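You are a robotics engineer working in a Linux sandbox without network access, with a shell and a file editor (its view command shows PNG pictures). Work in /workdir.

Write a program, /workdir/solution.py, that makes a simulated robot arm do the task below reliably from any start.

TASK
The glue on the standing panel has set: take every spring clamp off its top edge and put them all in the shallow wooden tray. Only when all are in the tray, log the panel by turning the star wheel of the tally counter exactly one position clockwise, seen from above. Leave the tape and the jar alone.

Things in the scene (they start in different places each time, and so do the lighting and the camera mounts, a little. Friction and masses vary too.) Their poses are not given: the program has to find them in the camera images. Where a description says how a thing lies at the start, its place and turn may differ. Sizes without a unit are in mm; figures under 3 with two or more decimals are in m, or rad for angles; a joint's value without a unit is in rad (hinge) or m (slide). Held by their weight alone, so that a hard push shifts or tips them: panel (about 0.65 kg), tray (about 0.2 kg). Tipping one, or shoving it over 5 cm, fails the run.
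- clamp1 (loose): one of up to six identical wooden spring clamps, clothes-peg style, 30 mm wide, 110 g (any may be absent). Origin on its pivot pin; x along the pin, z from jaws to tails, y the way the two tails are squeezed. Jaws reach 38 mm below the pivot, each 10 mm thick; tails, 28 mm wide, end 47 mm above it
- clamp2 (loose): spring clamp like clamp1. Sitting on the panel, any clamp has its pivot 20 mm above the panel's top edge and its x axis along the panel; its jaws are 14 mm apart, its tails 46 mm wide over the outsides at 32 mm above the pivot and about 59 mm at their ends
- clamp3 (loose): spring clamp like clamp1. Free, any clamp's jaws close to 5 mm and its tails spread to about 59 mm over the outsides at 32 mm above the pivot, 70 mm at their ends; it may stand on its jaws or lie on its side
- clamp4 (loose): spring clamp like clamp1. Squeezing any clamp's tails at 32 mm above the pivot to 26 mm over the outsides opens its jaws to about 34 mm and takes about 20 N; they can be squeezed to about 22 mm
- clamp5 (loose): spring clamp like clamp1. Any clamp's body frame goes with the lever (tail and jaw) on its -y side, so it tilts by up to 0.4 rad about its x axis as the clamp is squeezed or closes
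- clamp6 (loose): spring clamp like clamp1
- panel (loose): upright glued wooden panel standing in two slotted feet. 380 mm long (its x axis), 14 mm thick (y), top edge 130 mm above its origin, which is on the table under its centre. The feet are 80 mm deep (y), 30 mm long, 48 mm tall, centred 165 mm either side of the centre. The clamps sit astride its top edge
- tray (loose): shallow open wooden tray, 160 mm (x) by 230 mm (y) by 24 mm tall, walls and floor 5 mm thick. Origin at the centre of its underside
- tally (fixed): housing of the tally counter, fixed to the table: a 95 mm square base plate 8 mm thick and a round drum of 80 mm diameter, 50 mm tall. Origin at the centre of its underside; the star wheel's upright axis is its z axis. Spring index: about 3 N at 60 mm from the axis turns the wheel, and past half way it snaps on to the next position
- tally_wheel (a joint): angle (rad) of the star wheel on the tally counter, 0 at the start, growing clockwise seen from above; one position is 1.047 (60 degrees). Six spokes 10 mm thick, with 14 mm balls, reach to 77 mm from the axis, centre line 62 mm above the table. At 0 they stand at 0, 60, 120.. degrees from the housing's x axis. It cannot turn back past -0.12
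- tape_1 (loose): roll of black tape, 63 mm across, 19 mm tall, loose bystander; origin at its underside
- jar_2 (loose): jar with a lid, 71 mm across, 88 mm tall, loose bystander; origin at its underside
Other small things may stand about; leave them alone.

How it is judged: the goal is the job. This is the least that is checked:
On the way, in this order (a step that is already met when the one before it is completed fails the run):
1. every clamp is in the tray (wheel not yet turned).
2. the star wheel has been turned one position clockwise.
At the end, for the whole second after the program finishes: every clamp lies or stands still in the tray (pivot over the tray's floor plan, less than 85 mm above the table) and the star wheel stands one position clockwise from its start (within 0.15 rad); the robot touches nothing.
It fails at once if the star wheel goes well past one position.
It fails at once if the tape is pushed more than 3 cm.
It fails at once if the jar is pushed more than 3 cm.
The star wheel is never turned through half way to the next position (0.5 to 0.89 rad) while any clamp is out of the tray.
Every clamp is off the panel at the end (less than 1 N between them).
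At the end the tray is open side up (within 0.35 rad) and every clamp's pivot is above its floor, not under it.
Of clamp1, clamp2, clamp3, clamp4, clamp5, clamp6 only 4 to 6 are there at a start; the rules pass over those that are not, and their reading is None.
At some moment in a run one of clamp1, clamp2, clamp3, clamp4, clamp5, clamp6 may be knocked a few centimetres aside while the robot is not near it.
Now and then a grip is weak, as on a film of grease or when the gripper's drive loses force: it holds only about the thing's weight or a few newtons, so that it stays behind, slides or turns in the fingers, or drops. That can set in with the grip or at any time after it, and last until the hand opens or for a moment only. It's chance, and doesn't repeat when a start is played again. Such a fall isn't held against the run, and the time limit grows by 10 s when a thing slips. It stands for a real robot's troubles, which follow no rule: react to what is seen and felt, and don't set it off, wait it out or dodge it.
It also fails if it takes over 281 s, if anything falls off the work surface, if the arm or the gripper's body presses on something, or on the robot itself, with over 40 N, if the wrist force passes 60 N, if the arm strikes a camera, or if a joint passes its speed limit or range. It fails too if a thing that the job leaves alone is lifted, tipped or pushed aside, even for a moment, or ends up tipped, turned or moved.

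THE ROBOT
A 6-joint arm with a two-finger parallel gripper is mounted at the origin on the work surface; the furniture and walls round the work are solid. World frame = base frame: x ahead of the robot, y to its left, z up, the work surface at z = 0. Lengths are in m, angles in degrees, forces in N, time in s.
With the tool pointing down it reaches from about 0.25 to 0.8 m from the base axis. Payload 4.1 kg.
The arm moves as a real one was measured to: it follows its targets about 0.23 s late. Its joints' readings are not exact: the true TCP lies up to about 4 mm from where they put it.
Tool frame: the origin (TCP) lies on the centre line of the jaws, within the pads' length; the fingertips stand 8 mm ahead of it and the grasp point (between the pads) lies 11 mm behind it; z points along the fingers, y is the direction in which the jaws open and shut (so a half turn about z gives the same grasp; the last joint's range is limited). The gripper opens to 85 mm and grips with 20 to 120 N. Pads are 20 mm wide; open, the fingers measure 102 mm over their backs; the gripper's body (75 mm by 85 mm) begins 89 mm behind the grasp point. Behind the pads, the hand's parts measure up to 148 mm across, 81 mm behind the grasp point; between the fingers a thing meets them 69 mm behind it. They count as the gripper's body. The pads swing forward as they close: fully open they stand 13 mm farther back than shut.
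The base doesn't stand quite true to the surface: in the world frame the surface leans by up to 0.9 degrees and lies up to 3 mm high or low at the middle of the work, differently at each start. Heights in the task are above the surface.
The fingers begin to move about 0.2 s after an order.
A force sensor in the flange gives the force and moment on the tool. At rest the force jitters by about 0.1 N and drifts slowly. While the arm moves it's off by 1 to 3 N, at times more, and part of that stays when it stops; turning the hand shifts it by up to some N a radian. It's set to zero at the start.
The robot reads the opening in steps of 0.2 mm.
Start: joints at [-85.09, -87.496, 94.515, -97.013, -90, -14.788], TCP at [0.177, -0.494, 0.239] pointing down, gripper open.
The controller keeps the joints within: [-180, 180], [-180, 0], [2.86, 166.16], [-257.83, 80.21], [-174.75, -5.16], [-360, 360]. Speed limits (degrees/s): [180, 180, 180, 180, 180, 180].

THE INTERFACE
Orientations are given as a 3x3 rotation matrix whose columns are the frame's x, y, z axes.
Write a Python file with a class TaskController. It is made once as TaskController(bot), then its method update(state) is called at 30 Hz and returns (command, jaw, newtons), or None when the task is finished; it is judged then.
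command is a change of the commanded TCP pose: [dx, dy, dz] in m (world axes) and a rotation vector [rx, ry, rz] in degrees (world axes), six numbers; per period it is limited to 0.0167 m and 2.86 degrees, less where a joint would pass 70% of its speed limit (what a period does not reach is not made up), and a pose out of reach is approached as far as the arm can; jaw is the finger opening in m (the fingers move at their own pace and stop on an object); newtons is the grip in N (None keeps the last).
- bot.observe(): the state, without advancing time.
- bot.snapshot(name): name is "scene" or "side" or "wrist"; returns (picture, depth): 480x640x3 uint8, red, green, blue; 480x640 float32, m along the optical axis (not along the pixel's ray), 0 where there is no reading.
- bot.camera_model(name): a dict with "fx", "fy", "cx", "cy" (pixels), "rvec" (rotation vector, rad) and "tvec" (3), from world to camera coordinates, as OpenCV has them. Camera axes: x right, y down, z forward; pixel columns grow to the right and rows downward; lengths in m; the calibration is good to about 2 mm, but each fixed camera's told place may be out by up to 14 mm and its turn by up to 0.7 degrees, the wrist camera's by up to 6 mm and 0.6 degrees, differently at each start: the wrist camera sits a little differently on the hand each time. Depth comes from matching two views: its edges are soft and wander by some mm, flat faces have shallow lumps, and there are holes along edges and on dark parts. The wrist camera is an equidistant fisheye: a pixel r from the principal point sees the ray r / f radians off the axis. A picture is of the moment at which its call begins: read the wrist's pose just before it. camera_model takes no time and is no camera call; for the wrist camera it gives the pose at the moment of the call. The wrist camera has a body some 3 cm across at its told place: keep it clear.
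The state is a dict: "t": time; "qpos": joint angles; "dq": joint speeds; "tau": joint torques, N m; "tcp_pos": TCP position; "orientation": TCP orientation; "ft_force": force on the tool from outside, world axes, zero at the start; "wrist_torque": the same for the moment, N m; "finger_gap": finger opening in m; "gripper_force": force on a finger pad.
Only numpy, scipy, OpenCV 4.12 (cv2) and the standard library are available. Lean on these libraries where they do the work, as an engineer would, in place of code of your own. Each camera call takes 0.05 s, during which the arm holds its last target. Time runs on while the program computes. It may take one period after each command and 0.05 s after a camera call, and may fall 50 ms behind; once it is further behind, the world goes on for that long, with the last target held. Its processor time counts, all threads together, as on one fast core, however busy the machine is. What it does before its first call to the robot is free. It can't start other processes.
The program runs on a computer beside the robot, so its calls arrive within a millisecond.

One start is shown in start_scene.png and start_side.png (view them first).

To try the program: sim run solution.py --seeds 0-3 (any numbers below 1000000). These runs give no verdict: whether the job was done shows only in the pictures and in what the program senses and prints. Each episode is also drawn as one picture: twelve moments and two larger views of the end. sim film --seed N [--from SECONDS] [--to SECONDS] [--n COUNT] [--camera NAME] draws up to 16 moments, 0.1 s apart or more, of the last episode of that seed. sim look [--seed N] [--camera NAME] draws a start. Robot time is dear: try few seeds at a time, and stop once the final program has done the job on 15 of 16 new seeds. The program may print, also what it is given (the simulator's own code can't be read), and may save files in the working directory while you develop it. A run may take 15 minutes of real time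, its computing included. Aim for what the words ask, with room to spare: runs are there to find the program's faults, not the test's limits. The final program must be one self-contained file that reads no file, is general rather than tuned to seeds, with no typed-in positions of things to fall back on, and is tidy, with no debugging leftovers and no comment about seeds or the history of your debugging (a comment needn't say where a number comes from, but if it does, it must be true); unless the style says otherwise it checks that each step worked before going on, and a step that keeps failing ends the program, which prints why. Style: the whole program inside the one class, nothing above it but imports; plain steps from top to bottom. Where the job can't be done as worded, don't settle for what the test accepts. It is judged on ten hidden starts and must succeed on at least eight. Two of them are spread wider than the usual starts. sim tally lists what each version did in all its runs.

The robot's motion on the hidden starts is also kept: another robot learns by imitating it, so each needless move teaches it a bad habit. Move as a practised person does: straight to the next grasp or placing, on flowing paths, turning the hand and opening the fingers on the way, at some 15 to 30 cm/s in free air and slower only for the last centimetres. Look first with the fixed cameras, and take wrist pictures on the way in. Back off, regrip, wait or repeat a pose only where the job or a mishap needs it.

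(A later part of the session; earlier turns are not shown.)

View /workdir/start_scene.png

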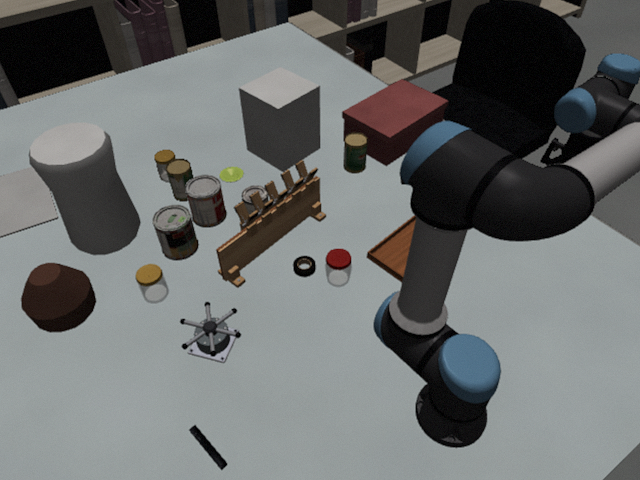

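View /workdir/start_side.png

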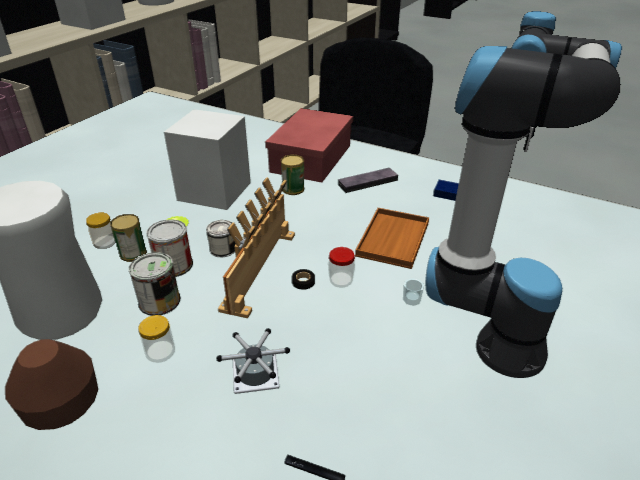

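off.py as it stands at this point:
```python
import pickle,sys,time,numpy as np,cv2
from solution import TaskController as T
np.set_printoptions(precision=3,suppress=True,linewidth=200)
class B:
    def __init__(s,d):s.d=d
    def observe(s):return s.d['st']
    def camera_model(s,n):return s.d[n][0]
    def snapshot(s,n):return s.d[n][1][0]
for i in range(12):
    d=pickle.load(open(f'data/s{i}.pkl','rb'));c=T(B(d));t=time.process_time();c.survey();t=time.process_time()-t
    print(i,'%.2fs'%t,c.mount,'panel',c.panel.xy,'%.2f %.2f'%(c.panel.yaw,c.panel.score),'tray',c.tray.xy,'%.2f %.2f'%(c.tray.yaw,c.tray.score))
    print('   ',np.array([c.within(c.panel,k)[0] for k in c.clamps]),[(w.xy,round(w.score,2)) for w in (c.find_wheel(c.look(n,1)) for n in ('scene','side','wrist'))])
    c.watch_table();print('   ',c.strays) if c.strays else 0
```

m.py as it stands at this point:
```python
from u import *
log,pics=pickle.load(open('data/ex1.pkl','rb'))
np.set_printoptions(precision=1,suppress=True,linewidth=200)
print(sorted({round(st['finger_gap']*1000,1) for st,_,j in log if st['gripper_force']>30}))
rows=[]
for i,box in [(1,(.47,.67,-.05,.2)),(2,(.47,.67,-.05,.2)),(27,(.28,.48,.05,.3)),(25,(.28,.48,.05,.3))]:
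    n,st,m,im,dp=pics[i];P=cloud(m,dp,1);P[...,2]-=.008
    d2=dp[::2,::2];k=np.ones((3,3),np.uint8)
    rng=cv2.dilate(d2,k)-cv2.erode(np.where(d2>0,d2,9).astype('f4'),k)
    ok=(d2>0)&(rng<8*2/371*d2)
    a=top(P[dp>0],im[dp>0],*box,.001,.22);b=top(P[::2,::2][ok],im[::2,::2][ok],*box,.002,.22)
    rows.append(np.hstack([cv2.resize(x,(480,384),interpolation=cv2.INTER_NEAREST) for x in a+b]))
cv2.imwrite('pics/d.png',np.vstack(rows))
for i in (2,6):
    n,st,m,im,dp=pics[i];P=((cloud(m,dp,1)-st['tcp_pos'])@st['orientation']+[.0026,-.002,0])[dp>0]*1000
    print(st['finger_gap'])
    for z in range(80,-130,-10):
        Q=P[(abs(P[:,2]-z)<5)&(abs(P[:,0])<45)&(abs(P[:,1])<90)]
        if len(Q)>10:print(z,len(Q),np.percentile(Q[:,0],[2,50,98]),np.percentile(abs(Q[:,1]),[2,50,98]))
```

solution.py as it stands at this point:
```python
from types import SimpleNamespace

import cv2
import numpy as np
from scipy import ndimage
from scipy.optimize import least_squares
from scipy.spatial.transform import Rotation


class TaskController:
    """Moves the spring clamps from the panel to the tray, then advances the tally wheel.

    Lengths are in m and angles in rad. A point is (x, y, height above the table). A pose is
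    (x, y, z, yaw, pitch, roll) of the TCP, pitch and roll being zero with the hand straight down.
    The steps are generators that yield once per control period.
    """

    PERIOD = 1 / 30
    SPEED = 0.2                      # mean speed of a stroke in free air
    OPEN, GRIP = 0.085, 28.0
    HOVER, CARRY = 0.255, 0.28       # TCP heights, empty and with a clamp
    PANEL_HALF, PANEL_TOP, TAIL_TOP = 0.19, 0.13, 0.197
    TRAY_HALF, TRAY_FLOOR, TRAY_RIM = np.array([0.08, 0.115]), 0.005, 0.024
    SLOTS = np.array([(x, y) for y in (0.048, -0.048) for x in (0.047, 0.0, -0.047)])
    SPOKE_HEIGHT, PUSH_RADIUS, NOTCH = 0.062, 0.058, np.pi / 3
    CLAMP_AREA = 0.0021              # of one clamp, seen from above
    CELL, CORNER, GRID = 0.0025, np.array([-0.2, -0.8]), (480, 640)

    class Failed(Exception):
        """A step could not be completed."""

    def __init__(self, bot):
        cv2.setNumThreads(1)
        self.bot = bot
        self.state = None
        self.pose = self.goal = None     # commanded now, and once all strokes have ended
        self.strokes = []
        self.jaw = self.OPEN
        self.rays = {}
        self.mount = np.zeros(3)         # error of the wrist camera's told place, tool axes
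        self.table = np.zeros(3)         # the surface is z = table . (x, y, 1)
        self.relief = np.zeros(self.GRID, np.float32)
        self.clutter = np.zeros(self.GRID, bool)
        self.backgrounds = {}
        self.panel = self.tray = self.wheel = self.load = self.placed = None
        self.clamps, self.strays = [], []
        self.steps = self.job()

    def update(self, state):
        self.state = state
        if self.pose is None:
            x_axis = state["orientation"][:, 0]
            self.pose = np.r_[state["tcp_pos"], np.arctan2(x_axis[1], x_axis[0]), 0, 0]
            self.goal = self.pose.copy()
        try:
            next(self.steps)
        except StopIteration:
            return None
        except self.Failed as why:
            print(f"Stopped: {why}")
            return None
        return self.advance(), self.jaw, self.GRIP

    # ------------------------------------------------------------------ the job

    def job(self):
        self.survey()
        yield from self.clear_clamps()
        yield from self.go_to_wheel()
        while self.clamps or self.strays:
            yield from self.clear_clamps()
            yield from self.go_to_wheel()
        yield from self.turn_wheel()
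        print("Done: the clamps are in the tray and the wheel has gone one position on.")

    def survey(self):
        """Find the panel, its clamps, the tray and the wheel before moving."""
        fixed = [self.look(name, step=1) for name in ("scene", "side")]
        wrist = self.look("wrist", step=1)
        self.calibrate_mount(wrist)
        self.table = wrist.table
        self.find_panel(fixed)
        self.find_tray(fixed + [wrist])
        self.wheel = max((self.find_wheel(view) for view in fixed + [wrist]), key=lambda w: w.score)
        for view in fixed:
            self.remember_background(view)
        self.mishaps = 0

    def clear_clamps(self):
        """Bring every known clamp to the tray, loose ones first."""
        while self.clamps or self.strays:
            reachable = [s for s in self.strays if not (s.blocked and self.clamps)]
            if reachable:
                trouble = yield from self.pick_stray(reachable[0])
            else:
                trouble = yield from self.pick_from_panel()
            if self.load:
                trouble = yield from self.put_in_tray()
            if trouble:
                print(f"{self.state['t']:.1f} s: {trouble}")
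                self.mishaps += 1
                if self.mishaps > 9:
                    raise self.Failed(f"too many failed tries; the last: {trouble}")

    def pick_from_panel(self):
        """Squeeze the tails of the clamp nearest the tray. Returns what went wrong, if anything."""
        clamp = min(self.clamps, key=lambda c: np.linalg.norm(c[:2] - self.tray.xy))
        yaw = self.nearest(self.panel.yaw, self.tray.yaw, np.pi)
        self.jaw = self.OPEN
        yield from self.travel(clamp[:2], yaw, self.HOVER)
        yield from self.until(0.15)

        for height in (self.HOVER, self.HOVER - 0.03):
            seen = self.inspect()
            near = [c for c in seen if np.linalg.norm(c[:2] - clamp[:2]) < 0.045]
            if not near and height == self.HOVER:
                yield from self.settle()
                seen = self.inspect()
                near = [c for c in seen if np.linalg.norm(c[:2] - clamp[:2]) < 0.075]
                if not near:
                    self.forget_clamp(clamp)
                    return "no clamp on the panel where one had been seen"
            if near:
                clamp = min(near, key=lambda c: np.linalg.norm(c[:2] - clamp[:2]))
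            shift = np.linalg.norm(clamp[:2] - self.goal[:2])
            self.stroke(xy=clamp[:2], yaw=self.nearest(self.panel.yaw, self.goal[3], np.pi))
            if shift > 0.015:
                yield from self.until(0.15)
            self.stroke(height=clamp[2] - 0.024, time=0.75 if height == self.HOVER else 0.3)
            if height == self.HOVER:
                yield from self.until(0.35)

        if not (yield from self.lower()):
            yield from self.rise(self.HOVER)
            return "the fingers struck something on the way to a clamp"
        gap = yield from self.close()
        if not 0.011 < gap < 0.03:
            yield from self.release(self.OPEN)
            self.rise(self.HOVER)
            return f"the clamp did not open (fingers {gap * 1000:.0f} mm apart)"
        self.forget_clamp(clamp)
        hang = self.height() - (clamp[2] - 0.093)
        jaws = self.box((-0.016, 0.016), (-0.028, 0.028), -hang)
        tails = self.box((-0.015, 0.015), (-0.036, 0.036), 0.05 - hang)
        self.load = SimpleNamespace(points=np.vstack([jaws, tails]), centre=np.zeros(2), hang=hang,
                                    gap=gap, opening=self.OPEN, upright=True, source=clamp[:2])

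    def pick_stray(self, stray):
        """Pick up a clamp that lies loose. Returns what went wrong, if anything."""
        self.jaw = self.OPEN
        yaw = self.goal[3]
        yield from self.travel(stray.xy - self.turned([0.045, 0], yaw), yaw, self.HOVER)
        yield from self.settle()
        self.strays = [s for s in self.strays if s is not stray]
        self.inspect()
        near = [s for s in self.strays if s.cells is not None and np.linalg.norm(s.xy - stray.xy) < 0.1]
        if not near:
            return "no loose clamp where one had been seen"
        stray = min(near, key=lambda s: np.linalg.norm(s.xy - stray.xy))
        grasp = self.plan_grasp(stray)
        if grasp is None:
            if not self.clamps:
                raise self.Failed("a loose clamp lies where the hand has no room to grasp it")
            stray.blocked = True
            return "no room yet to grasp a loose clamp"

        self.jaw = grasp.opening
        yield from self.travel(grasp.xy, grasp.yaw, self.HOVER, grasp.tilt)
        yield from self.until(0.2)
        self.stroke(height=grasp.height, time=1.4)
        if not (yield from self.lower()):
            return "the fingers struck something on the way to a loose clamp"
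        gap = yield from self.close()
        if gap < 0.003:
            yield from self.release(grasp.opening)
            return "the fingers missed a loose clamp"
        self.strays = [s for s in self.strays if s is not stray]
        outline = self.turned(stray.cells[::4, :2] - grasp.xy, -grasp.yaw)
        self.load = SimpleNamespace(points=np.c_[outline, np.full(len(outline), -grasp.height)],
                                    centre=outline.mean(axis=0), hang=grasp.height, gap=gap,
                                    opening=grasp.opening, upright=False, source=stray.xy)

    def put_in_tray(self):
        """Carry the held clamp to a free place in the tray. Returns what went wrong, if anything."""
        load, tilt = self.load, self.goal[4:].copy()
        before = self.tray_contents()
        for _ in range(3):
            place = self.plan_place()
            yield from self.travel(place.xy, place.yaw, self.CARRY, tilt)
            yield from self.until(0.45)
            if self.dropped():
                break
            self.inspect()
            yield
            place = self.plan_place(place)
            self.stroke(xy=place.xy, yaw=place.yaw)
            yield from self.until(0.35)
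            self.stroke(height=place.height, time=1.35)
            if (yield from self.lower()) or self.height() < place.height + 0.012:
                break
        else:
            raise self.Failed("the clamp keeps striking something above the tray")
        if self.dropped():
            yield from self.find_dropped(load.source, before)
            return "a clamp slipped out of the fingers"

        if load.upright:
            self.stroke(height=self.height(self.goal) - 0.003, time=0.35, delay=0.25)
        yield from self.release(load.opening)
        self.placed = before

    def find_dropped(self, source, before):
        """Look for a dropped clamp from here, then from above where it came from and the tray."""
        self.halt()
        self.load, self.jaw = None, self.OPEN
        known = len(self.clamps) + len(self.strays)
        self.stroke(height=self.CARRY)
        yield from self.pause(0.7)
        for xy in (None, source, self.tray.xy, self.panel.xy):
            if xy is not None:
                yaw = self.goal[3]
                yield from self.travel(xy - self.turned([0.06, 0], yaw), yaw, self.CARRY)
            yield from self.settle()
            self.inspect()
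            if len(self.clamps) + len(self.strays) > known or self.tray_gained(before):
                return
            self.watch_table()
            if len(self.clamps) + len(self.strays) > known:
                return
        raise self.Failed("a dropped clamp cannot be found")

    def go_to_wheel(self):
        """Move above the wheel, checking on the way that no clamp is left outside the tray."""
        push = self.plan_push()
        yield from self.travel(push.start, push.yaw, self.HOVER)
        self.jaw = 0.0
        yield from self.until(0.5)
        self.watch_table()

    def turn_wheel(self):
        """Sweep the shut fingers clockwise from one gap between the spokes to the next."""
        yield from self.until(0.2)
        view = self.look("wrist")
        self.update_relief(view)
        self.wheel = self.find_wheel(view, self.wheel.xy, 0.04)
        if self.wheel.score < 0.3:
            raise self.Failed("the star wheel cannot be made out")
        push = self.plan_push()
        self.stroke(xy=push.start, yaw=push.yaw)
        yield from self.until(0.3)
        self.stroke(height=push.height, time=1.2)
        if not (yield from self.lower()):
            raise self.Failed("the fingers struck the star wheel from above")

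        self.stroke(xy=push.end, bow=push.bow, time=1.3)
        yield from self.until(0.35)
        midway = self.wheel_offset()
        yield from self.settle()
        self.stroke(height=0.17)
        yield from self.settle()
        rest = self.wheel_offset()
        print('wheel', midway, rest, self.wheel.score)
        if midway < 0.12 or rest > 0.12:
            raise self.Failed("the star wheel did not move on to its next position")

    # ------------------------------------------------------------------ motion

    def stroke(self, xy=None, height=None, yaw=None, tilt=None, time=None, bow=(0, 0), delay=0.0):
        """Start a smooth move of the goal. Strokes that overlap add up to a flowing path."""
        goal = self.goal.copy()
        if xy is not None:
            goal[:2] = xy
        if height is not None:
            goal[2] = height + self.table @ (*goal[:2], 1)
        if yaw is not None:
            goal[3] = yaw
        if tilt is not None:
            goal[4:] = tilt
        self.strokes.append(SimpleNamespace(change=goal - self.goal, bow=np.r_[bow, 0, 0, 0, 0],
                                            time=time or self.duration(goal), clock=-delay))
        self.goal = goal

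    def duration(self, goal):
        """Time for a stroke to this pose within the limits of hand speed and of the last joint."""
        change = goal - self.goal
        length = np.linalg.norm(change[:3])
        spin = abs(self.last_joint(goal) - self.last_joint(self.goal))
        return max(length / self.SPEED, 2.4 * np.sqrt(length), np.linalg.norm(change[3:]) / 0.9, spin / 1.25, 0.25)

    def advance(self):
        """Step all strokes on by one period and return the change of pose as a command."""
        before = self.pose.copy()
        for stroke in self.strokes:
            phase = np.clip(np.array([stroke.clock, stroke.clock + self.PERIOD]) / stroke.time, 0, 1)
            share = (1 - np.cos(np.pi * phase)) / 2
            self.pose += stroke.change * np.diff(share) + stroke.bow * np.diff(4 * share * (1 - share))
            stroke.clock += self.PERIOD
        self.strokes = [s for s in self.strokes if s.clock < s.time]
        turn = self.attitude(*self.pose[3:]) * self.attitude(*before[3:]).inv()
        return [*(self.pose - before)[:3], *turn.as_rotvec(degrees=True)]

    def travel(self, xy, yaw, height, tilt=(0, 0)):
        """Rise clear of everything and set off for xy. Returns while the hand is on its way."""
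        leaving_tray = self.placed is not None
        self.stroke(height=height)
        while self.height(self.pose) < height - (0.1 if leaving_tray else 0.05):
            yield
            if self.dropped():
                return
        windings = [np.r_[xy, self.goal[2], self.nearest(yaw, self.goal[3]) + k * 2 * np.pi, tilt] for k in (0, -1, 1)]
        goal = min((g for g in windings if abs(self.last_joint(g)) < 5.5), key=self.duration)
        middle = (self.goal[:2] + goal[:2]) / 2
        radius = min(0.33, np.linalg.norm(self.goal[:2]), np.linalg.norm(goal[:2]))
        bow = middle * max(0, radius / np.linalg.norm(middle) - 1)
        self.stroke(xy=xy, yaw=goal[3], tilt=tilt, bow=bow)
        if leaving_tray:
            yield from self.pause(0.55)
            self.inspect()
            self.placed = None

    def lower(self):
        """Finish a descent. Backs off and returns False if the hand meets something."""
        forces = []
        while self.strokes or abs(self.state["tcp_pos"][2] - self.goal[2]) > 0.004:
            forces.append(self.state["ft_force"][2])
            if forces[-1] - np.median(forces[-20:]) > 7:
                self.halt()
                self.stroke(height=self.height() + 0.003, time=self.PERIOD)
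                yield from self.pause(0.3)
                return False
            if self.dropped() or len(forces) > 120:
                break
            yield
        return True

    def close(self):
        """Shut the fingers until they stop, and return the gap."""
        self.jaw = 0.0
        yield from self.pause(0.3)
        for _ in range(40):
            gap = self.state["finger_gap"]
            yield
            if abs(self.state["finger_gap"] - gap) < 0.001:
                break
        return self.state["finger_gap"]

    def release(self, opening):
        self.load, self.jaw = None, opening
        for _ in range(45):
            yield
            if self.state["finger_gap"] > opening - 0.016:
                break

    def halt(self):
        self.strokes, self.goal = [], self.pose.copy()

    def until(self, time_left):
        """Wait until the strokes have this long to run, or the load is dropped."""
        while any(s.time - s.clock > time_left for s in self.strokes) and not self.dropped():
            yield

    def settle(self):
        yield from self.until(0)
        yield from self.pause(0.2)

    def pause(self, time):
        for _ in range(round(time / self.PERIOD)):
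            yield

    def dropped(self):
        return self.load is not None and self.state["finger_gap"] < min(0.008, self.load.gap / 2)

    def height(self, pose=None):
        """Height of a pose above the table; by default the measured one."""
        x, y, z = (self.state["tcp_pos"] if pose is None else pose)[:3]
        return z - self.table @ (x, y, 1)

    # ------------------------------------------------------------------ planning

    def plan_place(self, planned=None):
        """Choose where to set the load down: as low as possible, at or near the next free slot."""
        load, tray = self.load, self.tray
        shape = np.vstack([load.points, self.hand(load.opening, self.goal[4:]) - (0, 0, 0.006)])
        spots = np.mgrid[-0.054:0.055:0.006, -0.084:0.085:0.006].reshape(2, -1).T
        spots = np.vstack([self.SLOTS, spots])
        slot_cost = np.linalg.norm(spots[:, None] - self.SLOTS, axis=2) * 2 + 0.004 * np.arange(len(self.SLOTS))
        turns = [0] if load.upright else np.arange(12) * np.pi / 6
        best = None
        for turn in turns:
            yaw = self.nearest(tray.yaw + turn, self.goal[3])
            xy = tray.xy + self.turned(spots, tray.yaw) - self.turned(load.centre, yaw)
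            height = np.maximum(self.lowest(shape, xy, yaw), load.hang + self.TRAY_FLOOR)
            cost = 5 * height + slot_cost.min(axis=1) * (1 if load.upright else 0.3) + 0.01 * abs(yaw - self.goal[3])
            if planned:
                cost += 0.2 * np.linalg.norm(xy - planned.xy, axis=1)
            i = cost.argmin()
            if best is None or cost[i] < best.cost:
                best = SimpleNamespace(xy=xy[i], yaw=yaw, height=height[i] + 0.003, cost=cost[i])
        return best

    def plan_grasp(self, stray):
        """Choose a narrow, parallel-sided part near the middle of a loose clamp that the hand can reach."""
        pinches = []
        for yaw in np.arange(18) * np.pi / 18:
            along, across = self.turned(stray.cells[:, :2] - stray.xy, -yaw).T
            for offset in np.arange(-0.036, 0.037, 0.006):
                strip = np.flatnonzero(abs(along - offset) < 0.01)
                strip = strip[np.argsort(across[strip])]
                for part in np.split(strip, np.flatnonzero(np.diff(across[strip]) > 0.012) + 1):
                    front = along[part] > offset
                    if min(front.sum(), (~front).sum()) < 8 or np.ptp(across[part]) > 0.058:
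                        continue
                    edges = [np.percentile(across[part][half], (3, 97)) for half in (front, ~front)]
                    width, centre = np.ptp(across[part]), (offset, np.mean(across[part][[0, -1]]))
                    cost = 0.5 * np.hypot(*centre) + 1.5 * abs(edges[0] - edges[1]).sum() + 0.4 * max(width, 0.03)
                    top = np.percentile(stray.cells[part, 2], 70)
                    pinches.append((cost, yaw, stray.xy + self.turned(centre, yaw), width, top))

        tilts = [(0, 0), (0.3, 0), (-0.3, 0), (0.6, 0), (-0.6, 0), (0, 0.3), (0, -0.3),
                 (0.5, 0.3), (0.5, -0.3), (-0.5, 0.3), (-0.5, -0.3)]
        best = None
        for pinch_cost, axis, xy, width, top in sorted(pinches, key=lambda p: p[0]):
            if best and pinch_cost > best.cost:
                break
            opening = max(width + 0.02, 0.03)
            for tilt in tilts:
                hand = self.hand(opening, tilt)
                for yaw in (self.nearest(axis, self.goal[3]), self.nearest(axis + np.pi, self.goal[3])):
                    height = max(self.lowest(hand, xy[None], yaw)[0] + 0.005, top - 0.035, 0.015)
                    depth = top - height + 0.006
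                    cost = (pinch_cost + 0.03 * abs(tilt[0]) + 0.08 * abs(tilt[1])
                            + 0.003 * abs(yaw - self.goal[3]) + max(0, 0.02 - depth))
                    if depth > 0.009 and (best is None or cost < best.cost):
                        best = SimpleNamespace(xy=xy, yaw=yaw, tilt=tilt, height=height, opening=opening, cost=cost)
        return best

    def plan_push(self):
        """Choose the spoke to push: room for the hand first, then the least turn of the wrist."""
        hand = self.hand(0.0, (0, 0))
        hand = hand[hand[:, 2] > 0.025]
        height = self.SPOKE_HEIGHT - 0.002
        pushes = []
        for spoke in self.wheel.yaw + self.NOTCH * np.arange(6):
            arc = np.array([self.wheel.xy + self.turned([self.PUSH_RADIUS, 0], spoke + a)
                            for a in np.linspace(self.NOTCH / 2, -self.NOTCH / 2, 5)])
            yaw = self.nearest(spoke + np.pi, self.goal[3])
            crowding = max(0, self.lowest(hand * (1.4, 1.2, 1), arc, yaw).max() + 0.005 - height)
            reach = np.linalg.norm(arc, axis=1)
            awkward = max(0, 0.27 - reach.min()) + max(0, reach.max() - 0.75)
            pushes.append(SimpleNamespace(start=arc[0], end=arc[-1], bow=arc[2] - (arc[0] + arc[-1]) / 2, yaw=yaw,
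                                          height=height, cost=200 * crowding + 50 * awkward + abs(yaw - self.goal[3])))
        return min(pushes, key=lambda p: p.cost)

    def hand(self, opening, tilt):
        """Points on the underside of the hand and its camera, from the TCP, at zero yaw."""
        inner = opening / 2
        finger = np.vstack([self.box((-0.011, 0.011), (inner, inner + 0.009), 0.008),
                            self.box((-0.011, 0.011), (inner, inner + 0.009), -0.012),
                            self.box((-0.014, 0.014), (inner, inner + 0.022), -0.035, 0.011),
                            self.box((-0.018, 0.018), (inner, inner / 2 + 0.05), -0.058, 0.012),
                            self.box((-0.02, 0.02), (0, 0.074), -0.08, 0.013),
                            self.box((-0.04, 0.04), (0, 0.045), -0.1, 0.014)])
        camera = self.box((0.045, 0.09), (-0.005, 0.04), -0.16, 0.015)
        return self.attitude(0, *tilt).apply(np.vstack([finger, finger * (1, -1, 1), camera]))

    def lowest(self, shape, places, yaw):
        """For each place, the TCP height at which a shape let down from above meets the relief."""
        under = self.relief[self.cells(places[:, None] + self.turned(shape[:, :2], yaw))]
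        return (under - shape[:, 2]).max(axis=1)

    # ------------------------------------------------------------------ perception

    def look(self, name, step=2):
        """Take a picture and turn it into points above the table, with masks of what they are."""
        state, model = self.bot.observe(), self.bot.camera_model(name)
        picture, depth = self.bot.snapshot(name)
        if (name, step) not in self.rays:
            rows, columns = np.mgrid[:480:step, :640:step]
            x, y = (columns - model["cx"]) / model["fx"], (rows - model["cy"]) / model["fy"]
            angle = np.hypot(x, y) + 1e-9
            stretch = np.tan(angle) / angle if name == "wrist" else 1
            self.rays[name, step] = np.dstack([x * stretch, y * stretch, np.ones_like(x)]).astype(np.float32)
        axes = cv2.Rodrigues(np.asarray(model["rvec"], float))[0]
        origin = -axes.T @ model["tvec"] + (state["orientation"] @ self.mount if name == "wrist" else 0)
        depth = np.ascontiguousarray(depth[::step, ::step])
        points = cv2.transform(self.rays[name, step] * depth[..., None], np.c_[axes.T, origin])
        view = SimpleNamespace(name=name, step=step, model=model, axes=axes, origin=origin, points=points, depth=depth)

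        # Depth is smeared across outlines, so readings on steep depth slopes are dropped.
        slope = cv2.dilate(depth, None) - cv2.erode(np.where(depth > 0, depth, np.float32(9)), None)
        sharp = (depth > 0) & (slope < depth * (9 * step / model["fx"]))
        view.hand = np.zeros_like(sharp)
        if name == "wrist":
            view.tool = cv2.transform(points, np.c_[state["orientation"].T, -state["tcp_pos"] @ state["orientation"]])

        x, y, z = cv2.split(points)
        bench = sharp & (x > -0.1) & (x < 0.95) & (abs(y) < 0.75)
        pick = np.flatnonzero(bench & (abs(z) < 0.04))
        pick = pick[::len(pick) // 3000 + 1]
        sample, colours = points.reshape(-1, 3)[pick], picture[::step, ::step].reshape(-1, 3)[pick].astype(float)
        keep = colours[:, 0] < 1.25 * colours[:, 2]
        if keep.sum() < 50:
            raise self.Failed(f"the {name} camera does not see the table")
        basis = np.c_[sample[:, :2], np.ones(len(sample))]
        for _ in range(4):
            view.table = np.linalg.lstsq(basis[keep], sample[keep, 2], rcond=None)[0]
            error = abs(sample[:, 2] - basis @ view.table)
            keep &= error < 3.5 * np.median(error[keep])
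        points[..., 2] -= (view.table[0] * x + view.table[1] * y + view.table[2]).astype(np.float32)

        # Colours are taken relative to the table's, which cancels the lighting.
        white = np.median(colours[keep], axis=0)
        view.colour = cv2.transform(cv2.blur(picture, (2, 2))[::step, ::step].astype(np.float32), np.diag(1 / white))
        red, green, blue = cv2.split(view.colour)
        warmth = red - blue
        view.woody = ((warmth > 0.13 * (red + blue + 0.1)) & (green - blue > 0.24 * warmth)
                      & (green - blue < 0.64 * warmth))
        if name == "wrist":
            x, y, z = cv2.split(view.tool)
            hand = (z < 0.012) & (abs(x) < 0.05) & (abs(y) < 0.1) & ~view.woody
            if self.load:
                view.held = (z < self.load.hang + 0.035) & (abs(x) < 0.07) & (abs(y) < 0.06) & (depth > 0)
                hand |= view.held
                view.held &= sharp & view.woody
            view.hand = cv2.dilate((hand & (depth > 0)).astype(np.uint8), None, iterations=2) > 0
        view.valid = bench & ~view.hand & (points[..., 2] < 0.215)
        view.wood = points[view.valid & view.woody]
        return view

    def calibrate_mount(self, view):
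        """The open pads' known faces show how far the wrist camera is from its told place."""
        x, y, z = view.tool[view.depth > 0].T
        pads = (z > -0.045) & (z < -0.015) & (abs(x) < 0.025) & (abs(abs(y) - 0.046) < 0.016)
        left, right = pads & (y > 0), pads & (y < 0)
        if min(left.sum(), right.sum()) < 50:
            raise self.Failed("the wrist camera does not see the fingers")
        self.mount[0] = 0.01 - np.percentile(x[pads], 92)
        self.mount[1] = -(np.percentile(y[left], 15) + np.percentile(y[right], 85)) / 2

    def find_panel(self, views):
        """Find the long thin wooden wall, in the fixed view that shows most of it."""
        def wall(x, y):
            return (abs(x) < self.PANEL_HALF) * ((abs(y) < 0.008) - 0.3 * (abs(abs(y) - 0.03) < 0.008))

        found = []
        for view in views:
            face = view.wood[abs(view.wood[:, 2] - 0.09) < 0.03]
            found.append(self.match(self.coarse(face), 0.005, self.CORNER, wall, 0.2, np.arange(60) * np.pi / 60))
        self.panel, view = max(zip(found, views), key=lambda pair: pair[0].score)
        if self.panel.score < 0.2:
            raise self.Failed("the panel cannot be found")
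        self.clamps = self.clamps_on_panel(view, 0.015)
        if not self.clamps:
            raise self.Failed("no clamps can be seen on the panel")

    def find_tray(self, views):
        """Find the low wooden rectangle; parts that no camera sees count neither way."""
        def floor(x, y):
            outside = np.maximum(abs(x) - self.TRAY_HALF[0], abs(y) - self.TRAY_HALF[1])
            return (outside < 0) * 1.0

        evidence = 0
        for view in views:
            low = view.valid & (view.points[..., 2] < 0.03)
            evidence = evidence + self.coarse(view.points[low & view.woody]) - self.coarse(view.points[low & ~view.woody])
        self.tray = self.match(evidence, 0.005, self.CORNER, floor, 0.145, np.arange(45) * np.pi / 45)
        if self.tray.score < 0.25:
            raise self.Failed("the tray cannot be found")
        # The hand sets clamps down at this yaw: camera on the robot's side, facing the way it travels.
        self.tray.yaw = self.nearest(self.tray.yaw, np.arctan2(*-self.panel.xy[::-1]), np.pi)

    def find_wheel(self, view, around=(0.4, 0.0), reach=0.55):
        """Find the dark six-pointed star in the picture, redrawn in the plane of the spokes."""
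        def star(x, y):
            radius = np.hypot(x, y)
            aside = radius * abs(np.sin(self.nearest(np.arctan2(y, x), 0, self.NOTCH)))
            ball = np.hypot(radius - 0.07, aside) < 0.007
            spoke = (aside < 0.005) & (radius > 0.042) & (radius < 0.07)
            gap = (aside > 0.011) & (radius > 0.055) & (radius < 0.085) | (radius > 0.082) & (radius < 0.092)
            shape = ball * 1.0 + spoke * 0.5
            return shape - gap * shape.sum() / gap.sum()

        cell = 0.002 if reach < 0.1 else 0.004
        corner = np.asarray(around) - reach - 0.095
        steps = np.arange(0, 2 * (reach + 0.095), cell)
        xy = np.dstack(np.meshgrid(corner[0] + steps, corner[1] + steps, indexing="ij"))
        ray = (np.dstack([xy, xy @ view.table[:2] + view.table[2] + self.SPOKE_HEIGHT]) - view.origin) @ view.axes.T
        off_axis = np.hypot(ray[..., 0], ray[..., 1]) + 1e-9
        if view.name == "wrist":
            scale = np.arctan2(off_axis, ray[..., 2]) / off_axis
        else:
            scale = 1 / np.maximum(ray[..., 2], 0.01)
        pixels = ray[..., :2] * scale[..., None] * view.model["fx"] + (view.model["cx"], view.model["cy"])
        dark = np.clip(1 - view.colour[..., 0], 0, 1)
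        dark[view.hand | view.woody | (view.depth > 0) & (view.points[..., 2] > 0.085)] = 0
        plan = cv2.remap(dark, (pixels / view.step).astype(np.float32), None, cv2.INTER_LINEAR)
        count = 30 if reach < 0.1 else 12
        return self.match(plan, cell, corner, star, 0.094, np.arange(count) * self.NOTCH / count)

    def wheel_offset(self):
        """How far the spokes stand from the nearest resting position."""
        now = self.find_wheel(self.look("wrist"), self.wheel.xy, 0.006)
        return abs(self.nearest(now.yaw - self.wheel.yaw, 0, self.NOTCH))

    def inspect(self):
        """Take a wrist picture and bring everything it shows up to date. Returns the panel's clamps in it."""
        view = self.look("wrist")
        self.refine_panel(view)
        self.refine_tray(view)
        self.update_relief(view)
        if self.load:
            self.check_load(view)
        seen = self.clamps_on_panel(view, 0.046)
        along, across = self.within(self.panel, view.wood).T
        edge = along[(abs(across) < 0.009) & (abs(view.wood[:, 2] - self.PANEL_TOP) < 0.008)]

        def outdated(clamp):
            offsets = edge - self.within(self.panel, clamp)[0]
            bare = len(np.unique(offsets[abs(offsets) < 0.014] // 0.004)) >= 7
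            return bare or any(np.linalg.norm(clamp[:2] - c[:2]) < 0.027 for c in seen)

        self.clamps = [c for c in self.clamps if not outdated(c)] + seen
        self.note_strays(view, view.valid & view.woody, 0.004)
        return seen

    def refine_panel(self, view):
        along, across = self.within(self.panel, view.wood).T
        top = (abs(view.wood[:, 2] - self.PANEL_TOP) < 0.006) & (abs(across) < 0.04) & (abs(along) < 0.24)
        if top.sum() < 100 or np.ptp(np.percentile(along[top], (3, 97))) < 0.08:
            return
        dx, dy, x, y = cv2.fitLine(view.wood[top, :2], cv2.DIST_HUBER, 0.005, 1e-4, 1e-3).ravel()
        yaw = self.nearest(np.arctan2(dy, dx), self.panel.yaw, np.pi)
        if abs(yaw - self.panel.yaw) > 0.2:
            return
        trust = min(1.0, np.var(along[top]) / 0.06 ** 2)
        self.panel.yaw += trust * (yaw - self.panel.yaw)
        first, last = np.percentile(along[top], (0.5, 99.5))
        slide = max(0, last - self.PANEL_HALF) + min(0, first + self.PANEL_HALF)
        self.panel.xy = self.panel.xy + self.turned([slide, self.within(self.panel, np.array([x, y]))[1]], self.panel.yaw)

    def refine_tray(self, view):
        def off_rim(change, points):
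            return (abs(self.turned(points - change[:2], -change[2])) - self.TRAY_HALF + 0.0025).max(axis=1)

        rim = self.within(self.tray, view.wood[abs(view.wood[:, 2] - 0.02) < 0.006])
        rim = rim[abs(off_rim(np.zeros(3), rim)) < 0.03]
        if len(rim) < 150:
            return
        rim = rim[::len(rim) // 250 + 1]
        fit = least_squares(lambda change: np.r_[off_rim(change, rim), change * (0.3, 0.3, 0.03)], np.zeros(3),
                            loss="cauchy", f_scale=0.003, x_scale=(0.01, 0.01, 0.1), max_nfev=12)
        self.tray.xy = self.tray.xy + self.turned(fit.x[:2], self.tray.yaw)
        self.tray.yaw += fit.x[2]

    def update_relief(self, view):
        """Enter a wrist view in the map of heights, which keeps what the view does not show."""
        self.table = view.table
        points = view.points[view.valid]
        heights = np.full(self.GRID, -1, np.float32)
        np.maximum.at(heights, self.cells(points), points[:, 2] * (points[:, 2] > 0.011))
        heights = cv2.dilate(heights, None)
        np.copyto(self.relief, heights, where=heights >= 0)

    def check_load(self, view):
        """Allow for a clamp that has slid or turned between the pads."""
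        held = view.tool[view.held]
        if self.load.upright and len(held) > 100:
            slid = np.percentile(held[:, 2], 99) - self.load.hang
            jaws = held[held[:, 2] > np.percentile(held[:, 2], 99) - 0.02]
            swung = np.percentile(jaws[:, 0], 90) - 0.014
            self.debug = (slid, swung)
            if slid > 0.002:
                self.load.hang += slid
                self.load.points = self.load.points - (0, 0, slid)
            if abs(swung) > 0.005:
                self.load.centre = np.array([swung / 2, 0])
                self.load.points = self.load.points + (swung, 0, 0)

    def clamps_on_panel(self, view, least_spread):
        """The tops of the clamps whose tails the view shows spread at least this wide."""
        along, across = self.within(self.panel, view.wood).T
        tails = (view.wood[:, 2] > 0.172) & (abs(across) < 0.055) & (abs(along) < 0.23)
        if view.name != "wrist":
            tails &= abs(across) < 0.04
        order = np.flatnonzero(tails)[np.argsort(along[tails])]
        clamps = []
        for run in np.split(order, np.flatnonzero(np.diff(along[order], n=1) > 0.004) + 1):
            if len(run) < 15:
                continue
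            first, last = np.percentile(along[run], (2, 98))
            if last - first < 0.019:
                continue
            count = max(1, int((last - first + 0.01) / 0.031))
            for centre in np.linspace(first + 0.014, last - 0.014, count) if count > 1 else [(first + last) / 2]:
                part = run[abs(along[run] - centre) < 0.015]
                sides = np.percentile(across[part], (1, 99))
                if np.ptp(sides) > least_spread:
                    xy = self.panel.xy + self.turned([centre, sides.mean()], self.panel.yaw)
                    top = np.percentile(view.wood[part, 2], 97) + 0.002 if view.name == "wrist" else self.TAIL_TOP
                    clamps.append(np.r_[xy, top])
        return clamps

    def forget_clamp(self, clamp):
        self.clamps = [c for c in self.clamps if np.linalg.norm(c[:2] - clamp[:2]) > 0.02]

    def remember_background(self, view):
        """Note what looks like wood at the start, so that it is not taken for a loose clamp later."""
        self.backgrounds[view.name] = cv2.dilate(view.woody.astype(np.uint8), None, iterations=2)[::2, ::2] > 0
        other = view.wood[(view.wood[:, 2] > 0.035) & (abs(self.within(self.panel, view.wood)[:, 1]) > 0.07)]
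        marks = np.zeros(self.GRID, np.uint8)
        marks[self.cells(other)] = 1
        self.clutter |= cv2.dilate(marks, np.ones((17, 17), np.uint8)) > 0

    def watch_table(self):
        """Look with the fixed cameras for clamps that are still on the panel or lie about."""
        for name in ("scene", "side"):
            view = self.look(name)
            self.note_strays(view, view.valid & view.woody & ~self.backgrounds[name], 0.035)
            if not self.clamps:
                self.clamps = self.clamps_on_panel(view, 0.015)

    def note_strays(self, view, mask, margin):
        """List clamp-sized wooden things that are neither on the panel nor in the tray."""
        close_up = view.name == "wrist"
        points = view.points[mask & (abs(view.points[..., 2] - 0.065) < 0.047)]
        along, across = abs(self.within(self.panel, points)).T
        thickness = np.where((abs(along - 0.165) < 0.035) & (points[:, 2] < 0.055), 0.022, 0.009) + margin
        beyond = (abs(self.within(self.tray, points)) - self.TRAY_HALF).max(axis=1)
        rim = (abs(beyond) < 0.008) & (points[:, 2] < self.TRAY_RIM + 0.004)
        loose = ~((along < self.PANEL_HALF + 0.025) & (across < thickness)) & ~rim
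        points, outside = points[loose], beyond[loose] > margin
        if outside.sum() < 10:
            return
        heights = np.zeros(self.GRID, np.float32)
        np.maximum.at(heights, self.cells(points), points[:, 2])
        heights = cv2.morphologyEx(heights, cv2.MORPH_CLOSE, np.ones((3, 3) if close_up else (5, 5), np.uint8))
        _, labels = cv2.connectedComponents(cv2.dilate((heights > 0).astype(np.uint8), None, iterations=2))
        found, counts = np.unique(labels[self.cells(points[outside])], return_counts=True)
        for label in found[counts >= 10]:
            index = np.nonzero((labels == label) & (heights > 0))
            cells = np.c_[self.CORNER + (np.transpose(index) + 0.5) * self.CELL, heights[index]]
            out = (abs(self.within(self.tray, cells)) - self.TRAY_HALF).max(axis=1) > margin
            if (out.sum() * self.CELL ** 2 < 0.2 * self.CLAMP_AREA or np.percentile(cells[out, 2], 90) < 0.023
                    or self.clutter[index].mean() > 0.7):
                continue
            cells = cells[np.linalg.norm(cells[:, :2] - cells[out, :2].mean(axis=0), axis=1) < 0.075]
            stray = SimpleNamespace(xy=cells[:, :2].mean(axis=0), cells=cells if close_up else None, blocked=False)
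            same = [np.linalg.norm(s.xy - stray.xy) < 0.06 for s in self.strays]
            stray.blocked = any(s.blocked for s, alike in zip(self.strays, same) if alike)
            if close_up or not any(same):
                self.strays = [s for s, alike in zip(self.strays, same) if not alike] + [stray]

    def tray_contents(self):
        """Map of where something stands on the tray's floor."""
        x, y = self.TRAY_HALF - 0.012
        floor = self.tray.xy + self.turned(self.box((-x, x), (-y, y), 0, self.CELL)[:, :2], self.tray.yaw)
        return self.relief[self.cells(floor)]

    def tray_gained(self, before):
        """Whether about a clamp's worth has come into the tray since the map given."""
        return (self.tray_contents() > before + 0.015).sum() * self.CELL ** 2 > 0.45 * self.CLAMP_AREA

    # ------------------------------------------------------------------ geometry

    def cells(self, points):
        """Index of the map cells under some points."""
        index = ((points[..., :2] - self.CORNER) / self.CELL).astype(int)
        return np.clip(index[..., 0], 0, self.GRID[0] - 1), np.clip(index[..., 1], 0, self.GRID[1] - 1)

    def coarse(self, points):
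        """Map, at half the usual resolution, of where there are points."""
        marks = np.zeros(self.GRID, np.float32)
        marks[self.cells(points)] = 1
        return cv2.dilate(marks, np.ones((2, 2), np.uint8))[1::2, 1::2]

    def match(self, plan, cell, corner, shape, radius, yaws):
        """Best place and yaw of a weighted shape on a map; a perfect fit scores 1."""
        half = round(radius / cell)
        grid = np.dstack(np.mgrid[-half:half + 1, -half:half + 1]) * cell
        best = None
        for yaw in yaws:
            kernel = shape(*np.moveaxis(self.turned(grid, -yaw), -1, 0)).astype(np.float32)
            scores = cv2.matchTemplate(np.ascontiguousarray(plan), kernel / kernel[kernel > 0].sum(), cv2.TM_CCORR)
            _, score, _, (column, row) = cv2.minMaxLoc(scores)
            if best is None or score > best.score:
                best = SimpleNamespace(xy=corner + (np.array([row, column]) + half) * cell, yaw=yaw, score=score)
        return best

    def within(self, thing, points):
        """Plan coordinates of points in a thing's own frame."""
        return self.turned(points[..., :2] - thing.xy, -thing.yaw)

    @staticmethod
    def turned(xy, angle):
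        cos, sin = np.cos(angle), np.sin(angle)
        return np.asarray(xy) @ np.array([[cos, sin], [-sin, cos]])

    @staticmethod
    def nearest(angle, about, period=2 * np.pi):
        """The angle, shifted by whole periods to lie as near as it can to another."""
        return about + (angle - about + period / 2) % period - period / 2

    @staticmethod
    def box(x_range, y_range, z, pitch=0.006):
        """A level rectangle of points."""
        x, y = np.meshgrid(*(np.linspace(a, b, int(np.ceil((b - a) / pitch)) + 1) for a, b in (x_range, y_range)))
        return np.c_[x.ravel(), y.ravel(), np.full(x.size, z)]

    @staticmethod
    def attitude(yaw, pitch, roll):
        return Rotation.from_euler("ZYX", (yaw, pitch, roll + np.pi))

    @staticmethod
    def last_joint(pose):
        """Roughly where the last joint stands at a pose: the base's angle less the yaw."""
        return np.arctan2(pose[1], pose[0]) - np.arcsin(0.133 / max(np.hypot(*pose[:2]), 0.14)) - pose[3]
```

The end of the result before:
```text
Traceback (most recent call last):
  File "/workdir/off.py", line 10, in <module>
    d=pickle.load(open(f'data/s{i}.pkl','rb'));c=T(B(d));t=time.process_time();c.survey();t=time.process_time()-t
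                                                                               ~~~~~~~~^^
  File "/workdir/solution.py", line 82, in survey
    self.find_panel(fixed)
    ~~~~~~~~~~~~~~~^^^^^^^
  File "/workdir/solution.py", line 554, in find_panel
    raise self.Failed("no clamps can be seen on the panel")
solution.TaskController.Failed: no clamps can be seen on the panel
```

```bash
cd /workdir; wc -l solution.py; cat > m.py <<'E'
exec(open('off.py').read().split('for i in')[0])
rows=[]
for i in (0,3,9,11):
    d=pickle.load(open(f'data/s{i}.pkl','rb'));c=T(B(d))
    vs=[c.look(n,1) for n in ('scene','side')]
    r=[]
    for v in vs:
        try:c.find_panel([v])
        except Exception as e:print(e)
        print(c.panel)
        im=np.zeros((250,500,3),np.uint8)
        for P,col in ((v.points[v.woody&(v.depth>0)],(0,0,255)),(v.wood,(255,255,255))):
            a,b=c.within(c.panel,P).T;k=(abs(a)<.249)&(abs(b)<.05)&(P[:,2]>0)&(P[:,2]<.249)
            im[249-(P[k,2]*1000).astype(int),(a[k]*1000+250).astype(int)]=col
        r.append(im)
    rows.append(np.hstack(r))
cv2.imwrite('pics/d.png',cv2.resize(np.vstack(rows),None,fx=1.5,fy=1.5))
E
python3 m.py
```

View /workdir/pics/d.png

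```text
816 solution.py
no clamps can be seen on the panel
namespace(xy=array([ 0.55, -0.04]), yaw=np.float64(1.5184364492350668), score=0.8489627242088318)
namespace(xy=array([ 0.555, -0.005]), yaw=np.float64(1.5184364492350668), score=0.6863070726394653)
no clamps can be seen on the panel
namespace(xy=array([ 0.645, -0.095]), yaw=np.float64(1.2566370614359172), score=0.7724279165267944)
namespace(xy=array([ 0.645, -0.095]), yaw=np.float64(1.2566370614359172), score=0.8938270807266235)
no clamps can be seen on the panel
namespace(xy=array([0.56 , 0.065]), yaw=np.float64(1.832595714594046), score=0.6790122985839844)
no clamps can be seen on the panel
namespace(xy=array([0.69 , 0.535]), yaw=np.float64(1.6231562043547263), score=0.30248963832855225)
no clamps can be seen on the panel
namespace(xy=array([ 0.635, -0.045]), yaw=np.float64(1.0995574287564276), score=0.8421051502227783)
namespace(xy=array([ 0.67 , -0.035]), yaw=np.float64(1.0995574287564276), score=0.8032388687133789)
```

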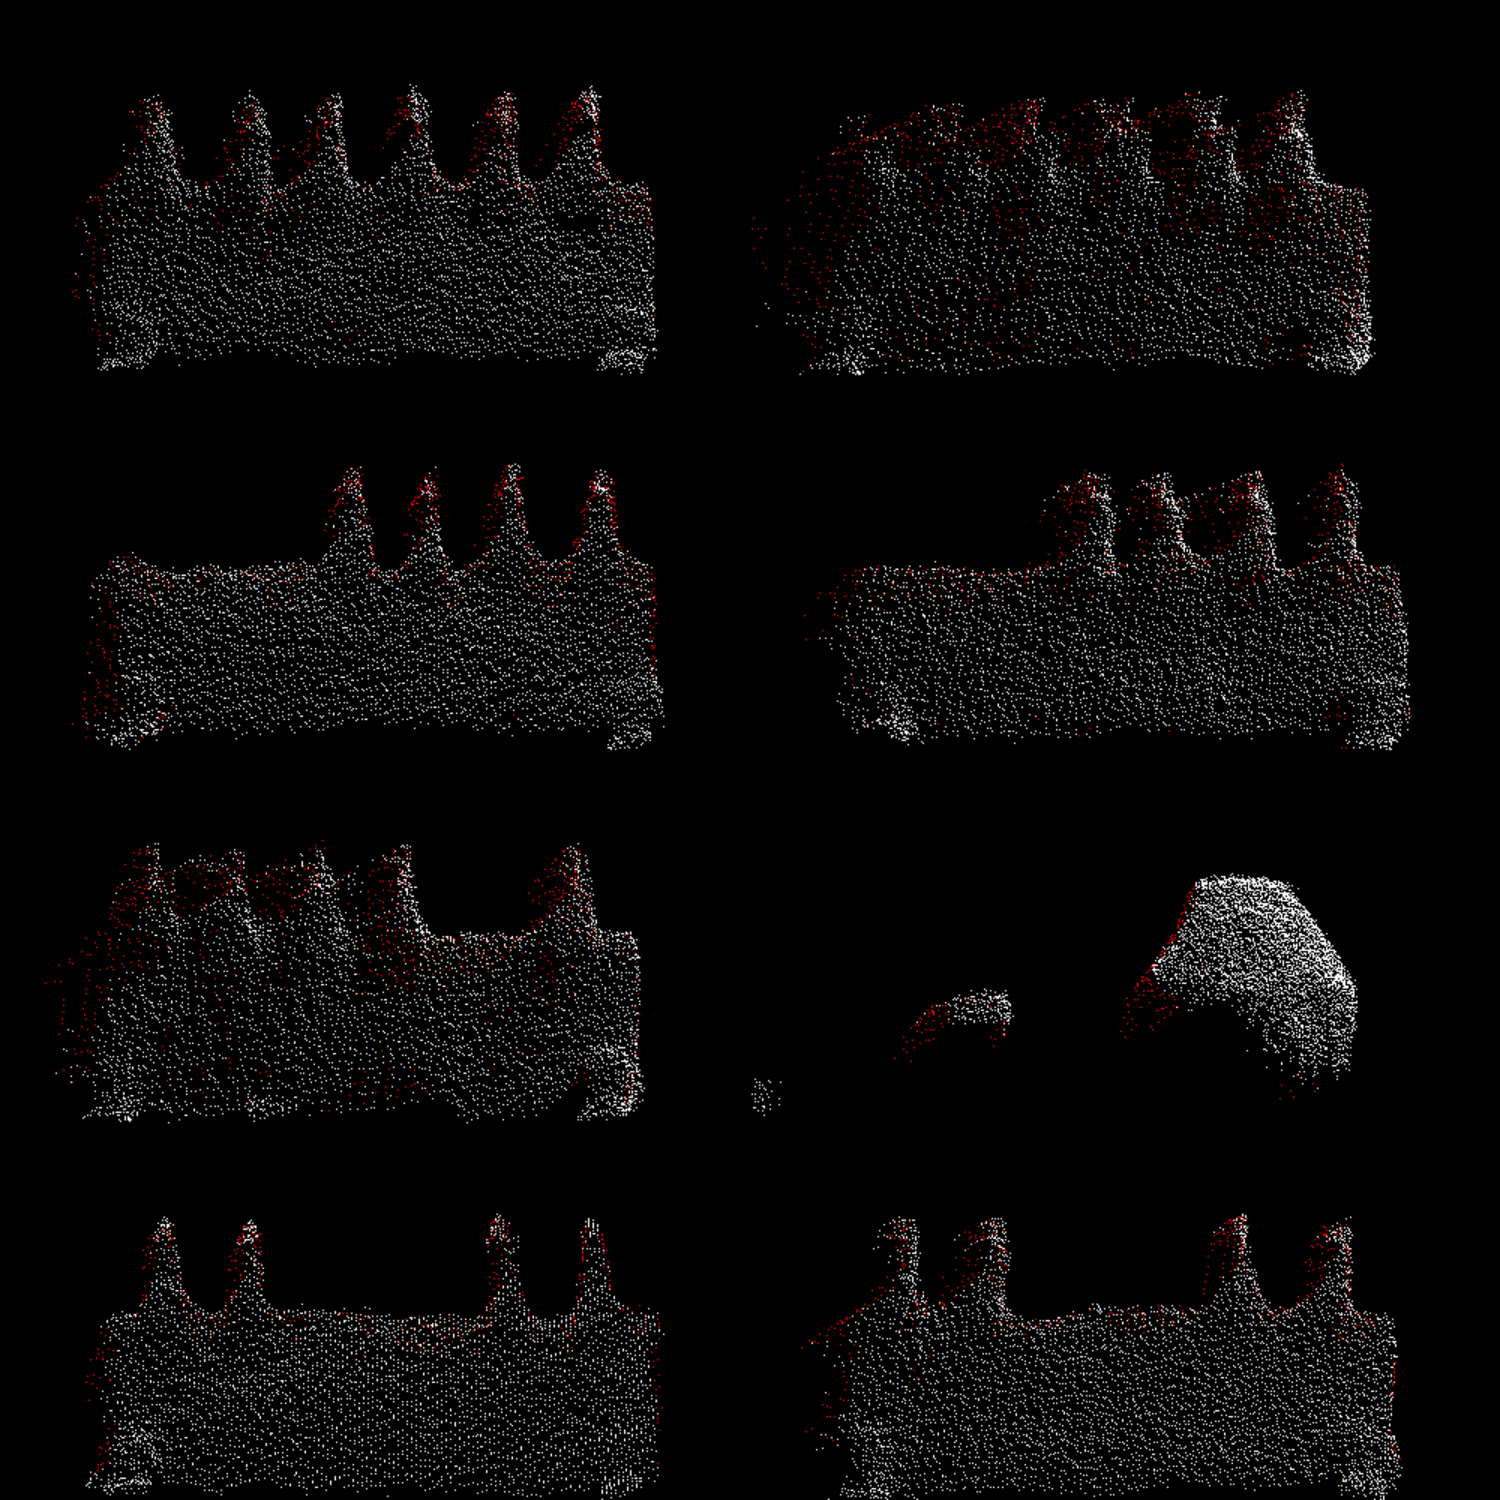

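```bash
cd /workdir; python3 - <<'E'
s=open('solution.py').read()
def rep(a,b):
    global s
    assert s.count(a)==1,(a,s.count(a)); s=s.replace(a,b)
rep('''        found = []
        for view in views:
            face = view.wood[abs(view.wood[:, 2] - 0.09) < 0.03]
            found.append(self.match(self.coarse(face), 0.005, self.CORNER, wall, 0.2, np.arange(60) * np.pi / 60))
        self.panel, view = max(zip(found, views), key=lambda pair: pair[0].score)
        if self.panel.score < 0.2:
            raise self.Failed("the panel cannot be found")
        self.clamps = self.clamps_on_panel(view, 0.015)
''','''        found = []
        for view in views:
            face = view.wood[abs(view.wood[:, 2] - 0.09) < 0.03]
            panel = self.match(self.coarse(face), 0.005, self.CORNER, wall, 0.2, np.arange(60) * np.pi / 60)
            sight = self.within(panel, view.origin)
            found.append((panel.score ** 2 * abs(sight[1]) / np.linalg.norm(sight), panel, view))
        _, self.panel, view = max(found, key=lambda f: f[0])
        if self.panel.score < 0.35:
            raise self.Failed("the panel cannot be found")
        self.clamps = self.clamps_from_afar(view)
''')
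rep("in the fixed view that shows most of it","in the fixed view that shows it best")
rep('''    def clamps_on_panel(self, view, least_spread):
        """The tops of the clamps whose tails the view shows spread at least this wide."""
''','''    def clamps_from_afar(self, view):
        """Rough tops of the clamps: the peaks of wood above the panel's edge in a fixed view."""
        along, across = self.within(self.panel, view.wood).T
        counts, edges = np.histogram(along[(view.wood[:, 2] > 0.163) & (abs(across) < 0.05)], 115, (-0.23, 0.23))
        density = ndimage.gaussian_filter1d(counts * float(view.step ** 2), 1.7)
        peaks, _ = find_peaks(density, prominence=2.5, distance=9)
        return [np.r_[self.panel.xy + self.turned([edges[i], 0], self.panel.yaw), self.TAIL_TOP] for i in peaks]

    def clamps_close_up(self, view):
        """The tops of the clamps of which a wrist view shows both tails."""
''')
rep('''        if view.name != "wrist":
            tails &= abs(across) < 0.04
''','')
rep("> least_spread","> 0.046")
rep('''                    top = np.percentile(view.wood[part, 2], 97) + 0.002 if view.name == "wrist" else self.TAIL_TOP
                    clamps.append(np.r_[xy, top])''','''                    clamps.append(np.r_[xy, np.percentile(view.wood[part, 2], 97) + 0.002])''')
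rep("self.clamps_on_panel(view, 0.046)","self.clamps_close_up(view)")
rep("self.clamps_on_panel(view, 0.015)","self.clamps_from_afar(view)")
rep("from scipy.spatial","from scipy.signal import find_peaks\nfrom scipy.spatial")
rep('''            self.rise(self.HOVER)
''','')
rep('''            yield from self.rise(self.HOVER)
''','')
open('solution.py','w').write(s)
E
python3 off.py
```

```text
0 0.27s [ 0.003 -0.002  0.   ] panel [ 0.55 -0.04] 1.52 0.85 tray [0.375 0.17 ] 3.21 1.94
    [-0.146 -0.082 -0.026  0.026  0.086  0.142] [(array([ 0.327, -0.401]), 0.4), (array([-0.009,  0.059]), 0.5), (array([ 0.395, -0.341]), 0.48)]
1 0.23s [0.003 0.004 0.   ] panel [ 0.59  -0.075] 1.73 0.72 tray [0.51  0.305] 3.14 1.93
    [-0.134 -0.078 -0.026  0.03   0.094  0.142] [(array([ 0.459, -0.453]), 0.33), (array([ 0.371, -0.225]), 0.45), (array([ 0.519, -0.517]), 0.3)]
2 0.24s [ 0.005 -0.001  0.   ] panel [ 0.625 -0.07 ] 0.99 0.86 tray [0.335 0.35 ] 2.93 1.81
    [-0.146 -0.034  0.022  0.078  0.138] [(array([-0.021,  0.039]), 0.36), (array([0.015, 0.067]), 0.41), (array([ 0.531, -0.505]), 0.28)]
3 0.20s [ 0.    -0.001  0.   ] panel [ 0.645 -0.095] 1.26 0.89 tray [0.535 0.125] 3.00 1.92
    [-0.018  0.026  0.086  0.146] [(array([ 0.435, -0.417]), 0.42), (array([ 0.459, -0.137]), 0.41), (array([ 0.523, -0.513]), 0.3)]
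4 0.21s [-0.001 -0.001  0.   ] panel [0.61 0.11] 1.52 0.77 tray [0.465 0.36 ] -3.28 1.92
    [-0.13  -0.014  0.038  0.086  0.15 ] [(array([-0.021,  0.027]), 0.28), (array([-0.001,  0.051]), 0.37), (array([ 0.427, -0.305]), 0.36)]
5 0.24s [-0.004 -0.002  0.   ] panel [ 0.685 -0.065] 1.52 0.85 tray [ 0.375 -0.205] 2.86 1.39
    [-0.026  0.042  0.086  0.146] [(array([0.411, 0.383]), 0.42), (array([-0.001,  0.059]), 0.45), (array([ 0.531, -0.505]), 0.28)]
6 0.24s [ 0.001 -0.002  0.   ] panel [ 0.565 -0.06 ] 1.68 0.73 tray [ 0.375 -0.305] 3.14 1.63
    [-0.142 -0.034  0.022  0.082  0.138] [(array([0.451, 0.259]), 0.4), (array([0.439, 0.259]), 0.44), (array([ 0.523, -0.513]), 0.3)]
7 0.23s [0.001 0.001 0.   ] panel [0.655 0.065] 1.57 0.85 tray [0.505 0.17 ] -3.00 1.86
    [-0.142 -0.078 -0.03   0.03   0.082  0.138] [(array([-0.025,  0.027]), 0.29), (array([-0.001,  0.059]), 0.36), (array([ 0.531, -0.501]), 0.3)]
8 0.23s [0.002 0.002 0.   ] panel [0.54 0.06] 1.73 0.73 tray [ 0.51 -0.26] -3.14 2.23
    [-0.138 -0.082 -0.022  0.03   0.094  0.146] [(array([0.347, 0.295]), 0.38), (array([-0.009,  0.047]), 0.37), (array([ 0.527, -0.509]), 0.29)]
9 0.23s [ 0.    -0.003  0.   ] panel [0.56  0.065] 1.83 0.68 tray [ 0.49 -0.2 ] -2.93 2.20
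    [-0.15  -0.094 -0.038  0.018  0.134] [(array([0.383, 0.315]), 0.47), (array([0.391, 0.319]), 0.39), (array([ 0.523, -0.513]), 0.23)]
10 0.23s [0.004 0.003 0.   ] panel [ 0.61 -0.02] 1.41 0.77 tray [0.44  0.325] 3.28 1.93
    [-0.134 -0.074 -0.022  0.026  0.094  0.15 ] [(array([ 0.411, -0.497]), 0.33), (array([-0.001,  0.075]), 0.37), (array([ 0.379, -0.309]), 0.33)]
11 0.23s [ 0.005 -0.002  0.   ] panel [ 0.635 -0.045] 1.10 0.84 tray [ 0.315 -0.285] 2.93 1.18
    [-0.142 -0.086  0.082  0.142] [(array([0.543, 0.251]), 0.47), (array([0.015, 0.047]), 0.34), (array([ 0.527, -0.505]), 0.29)]
```

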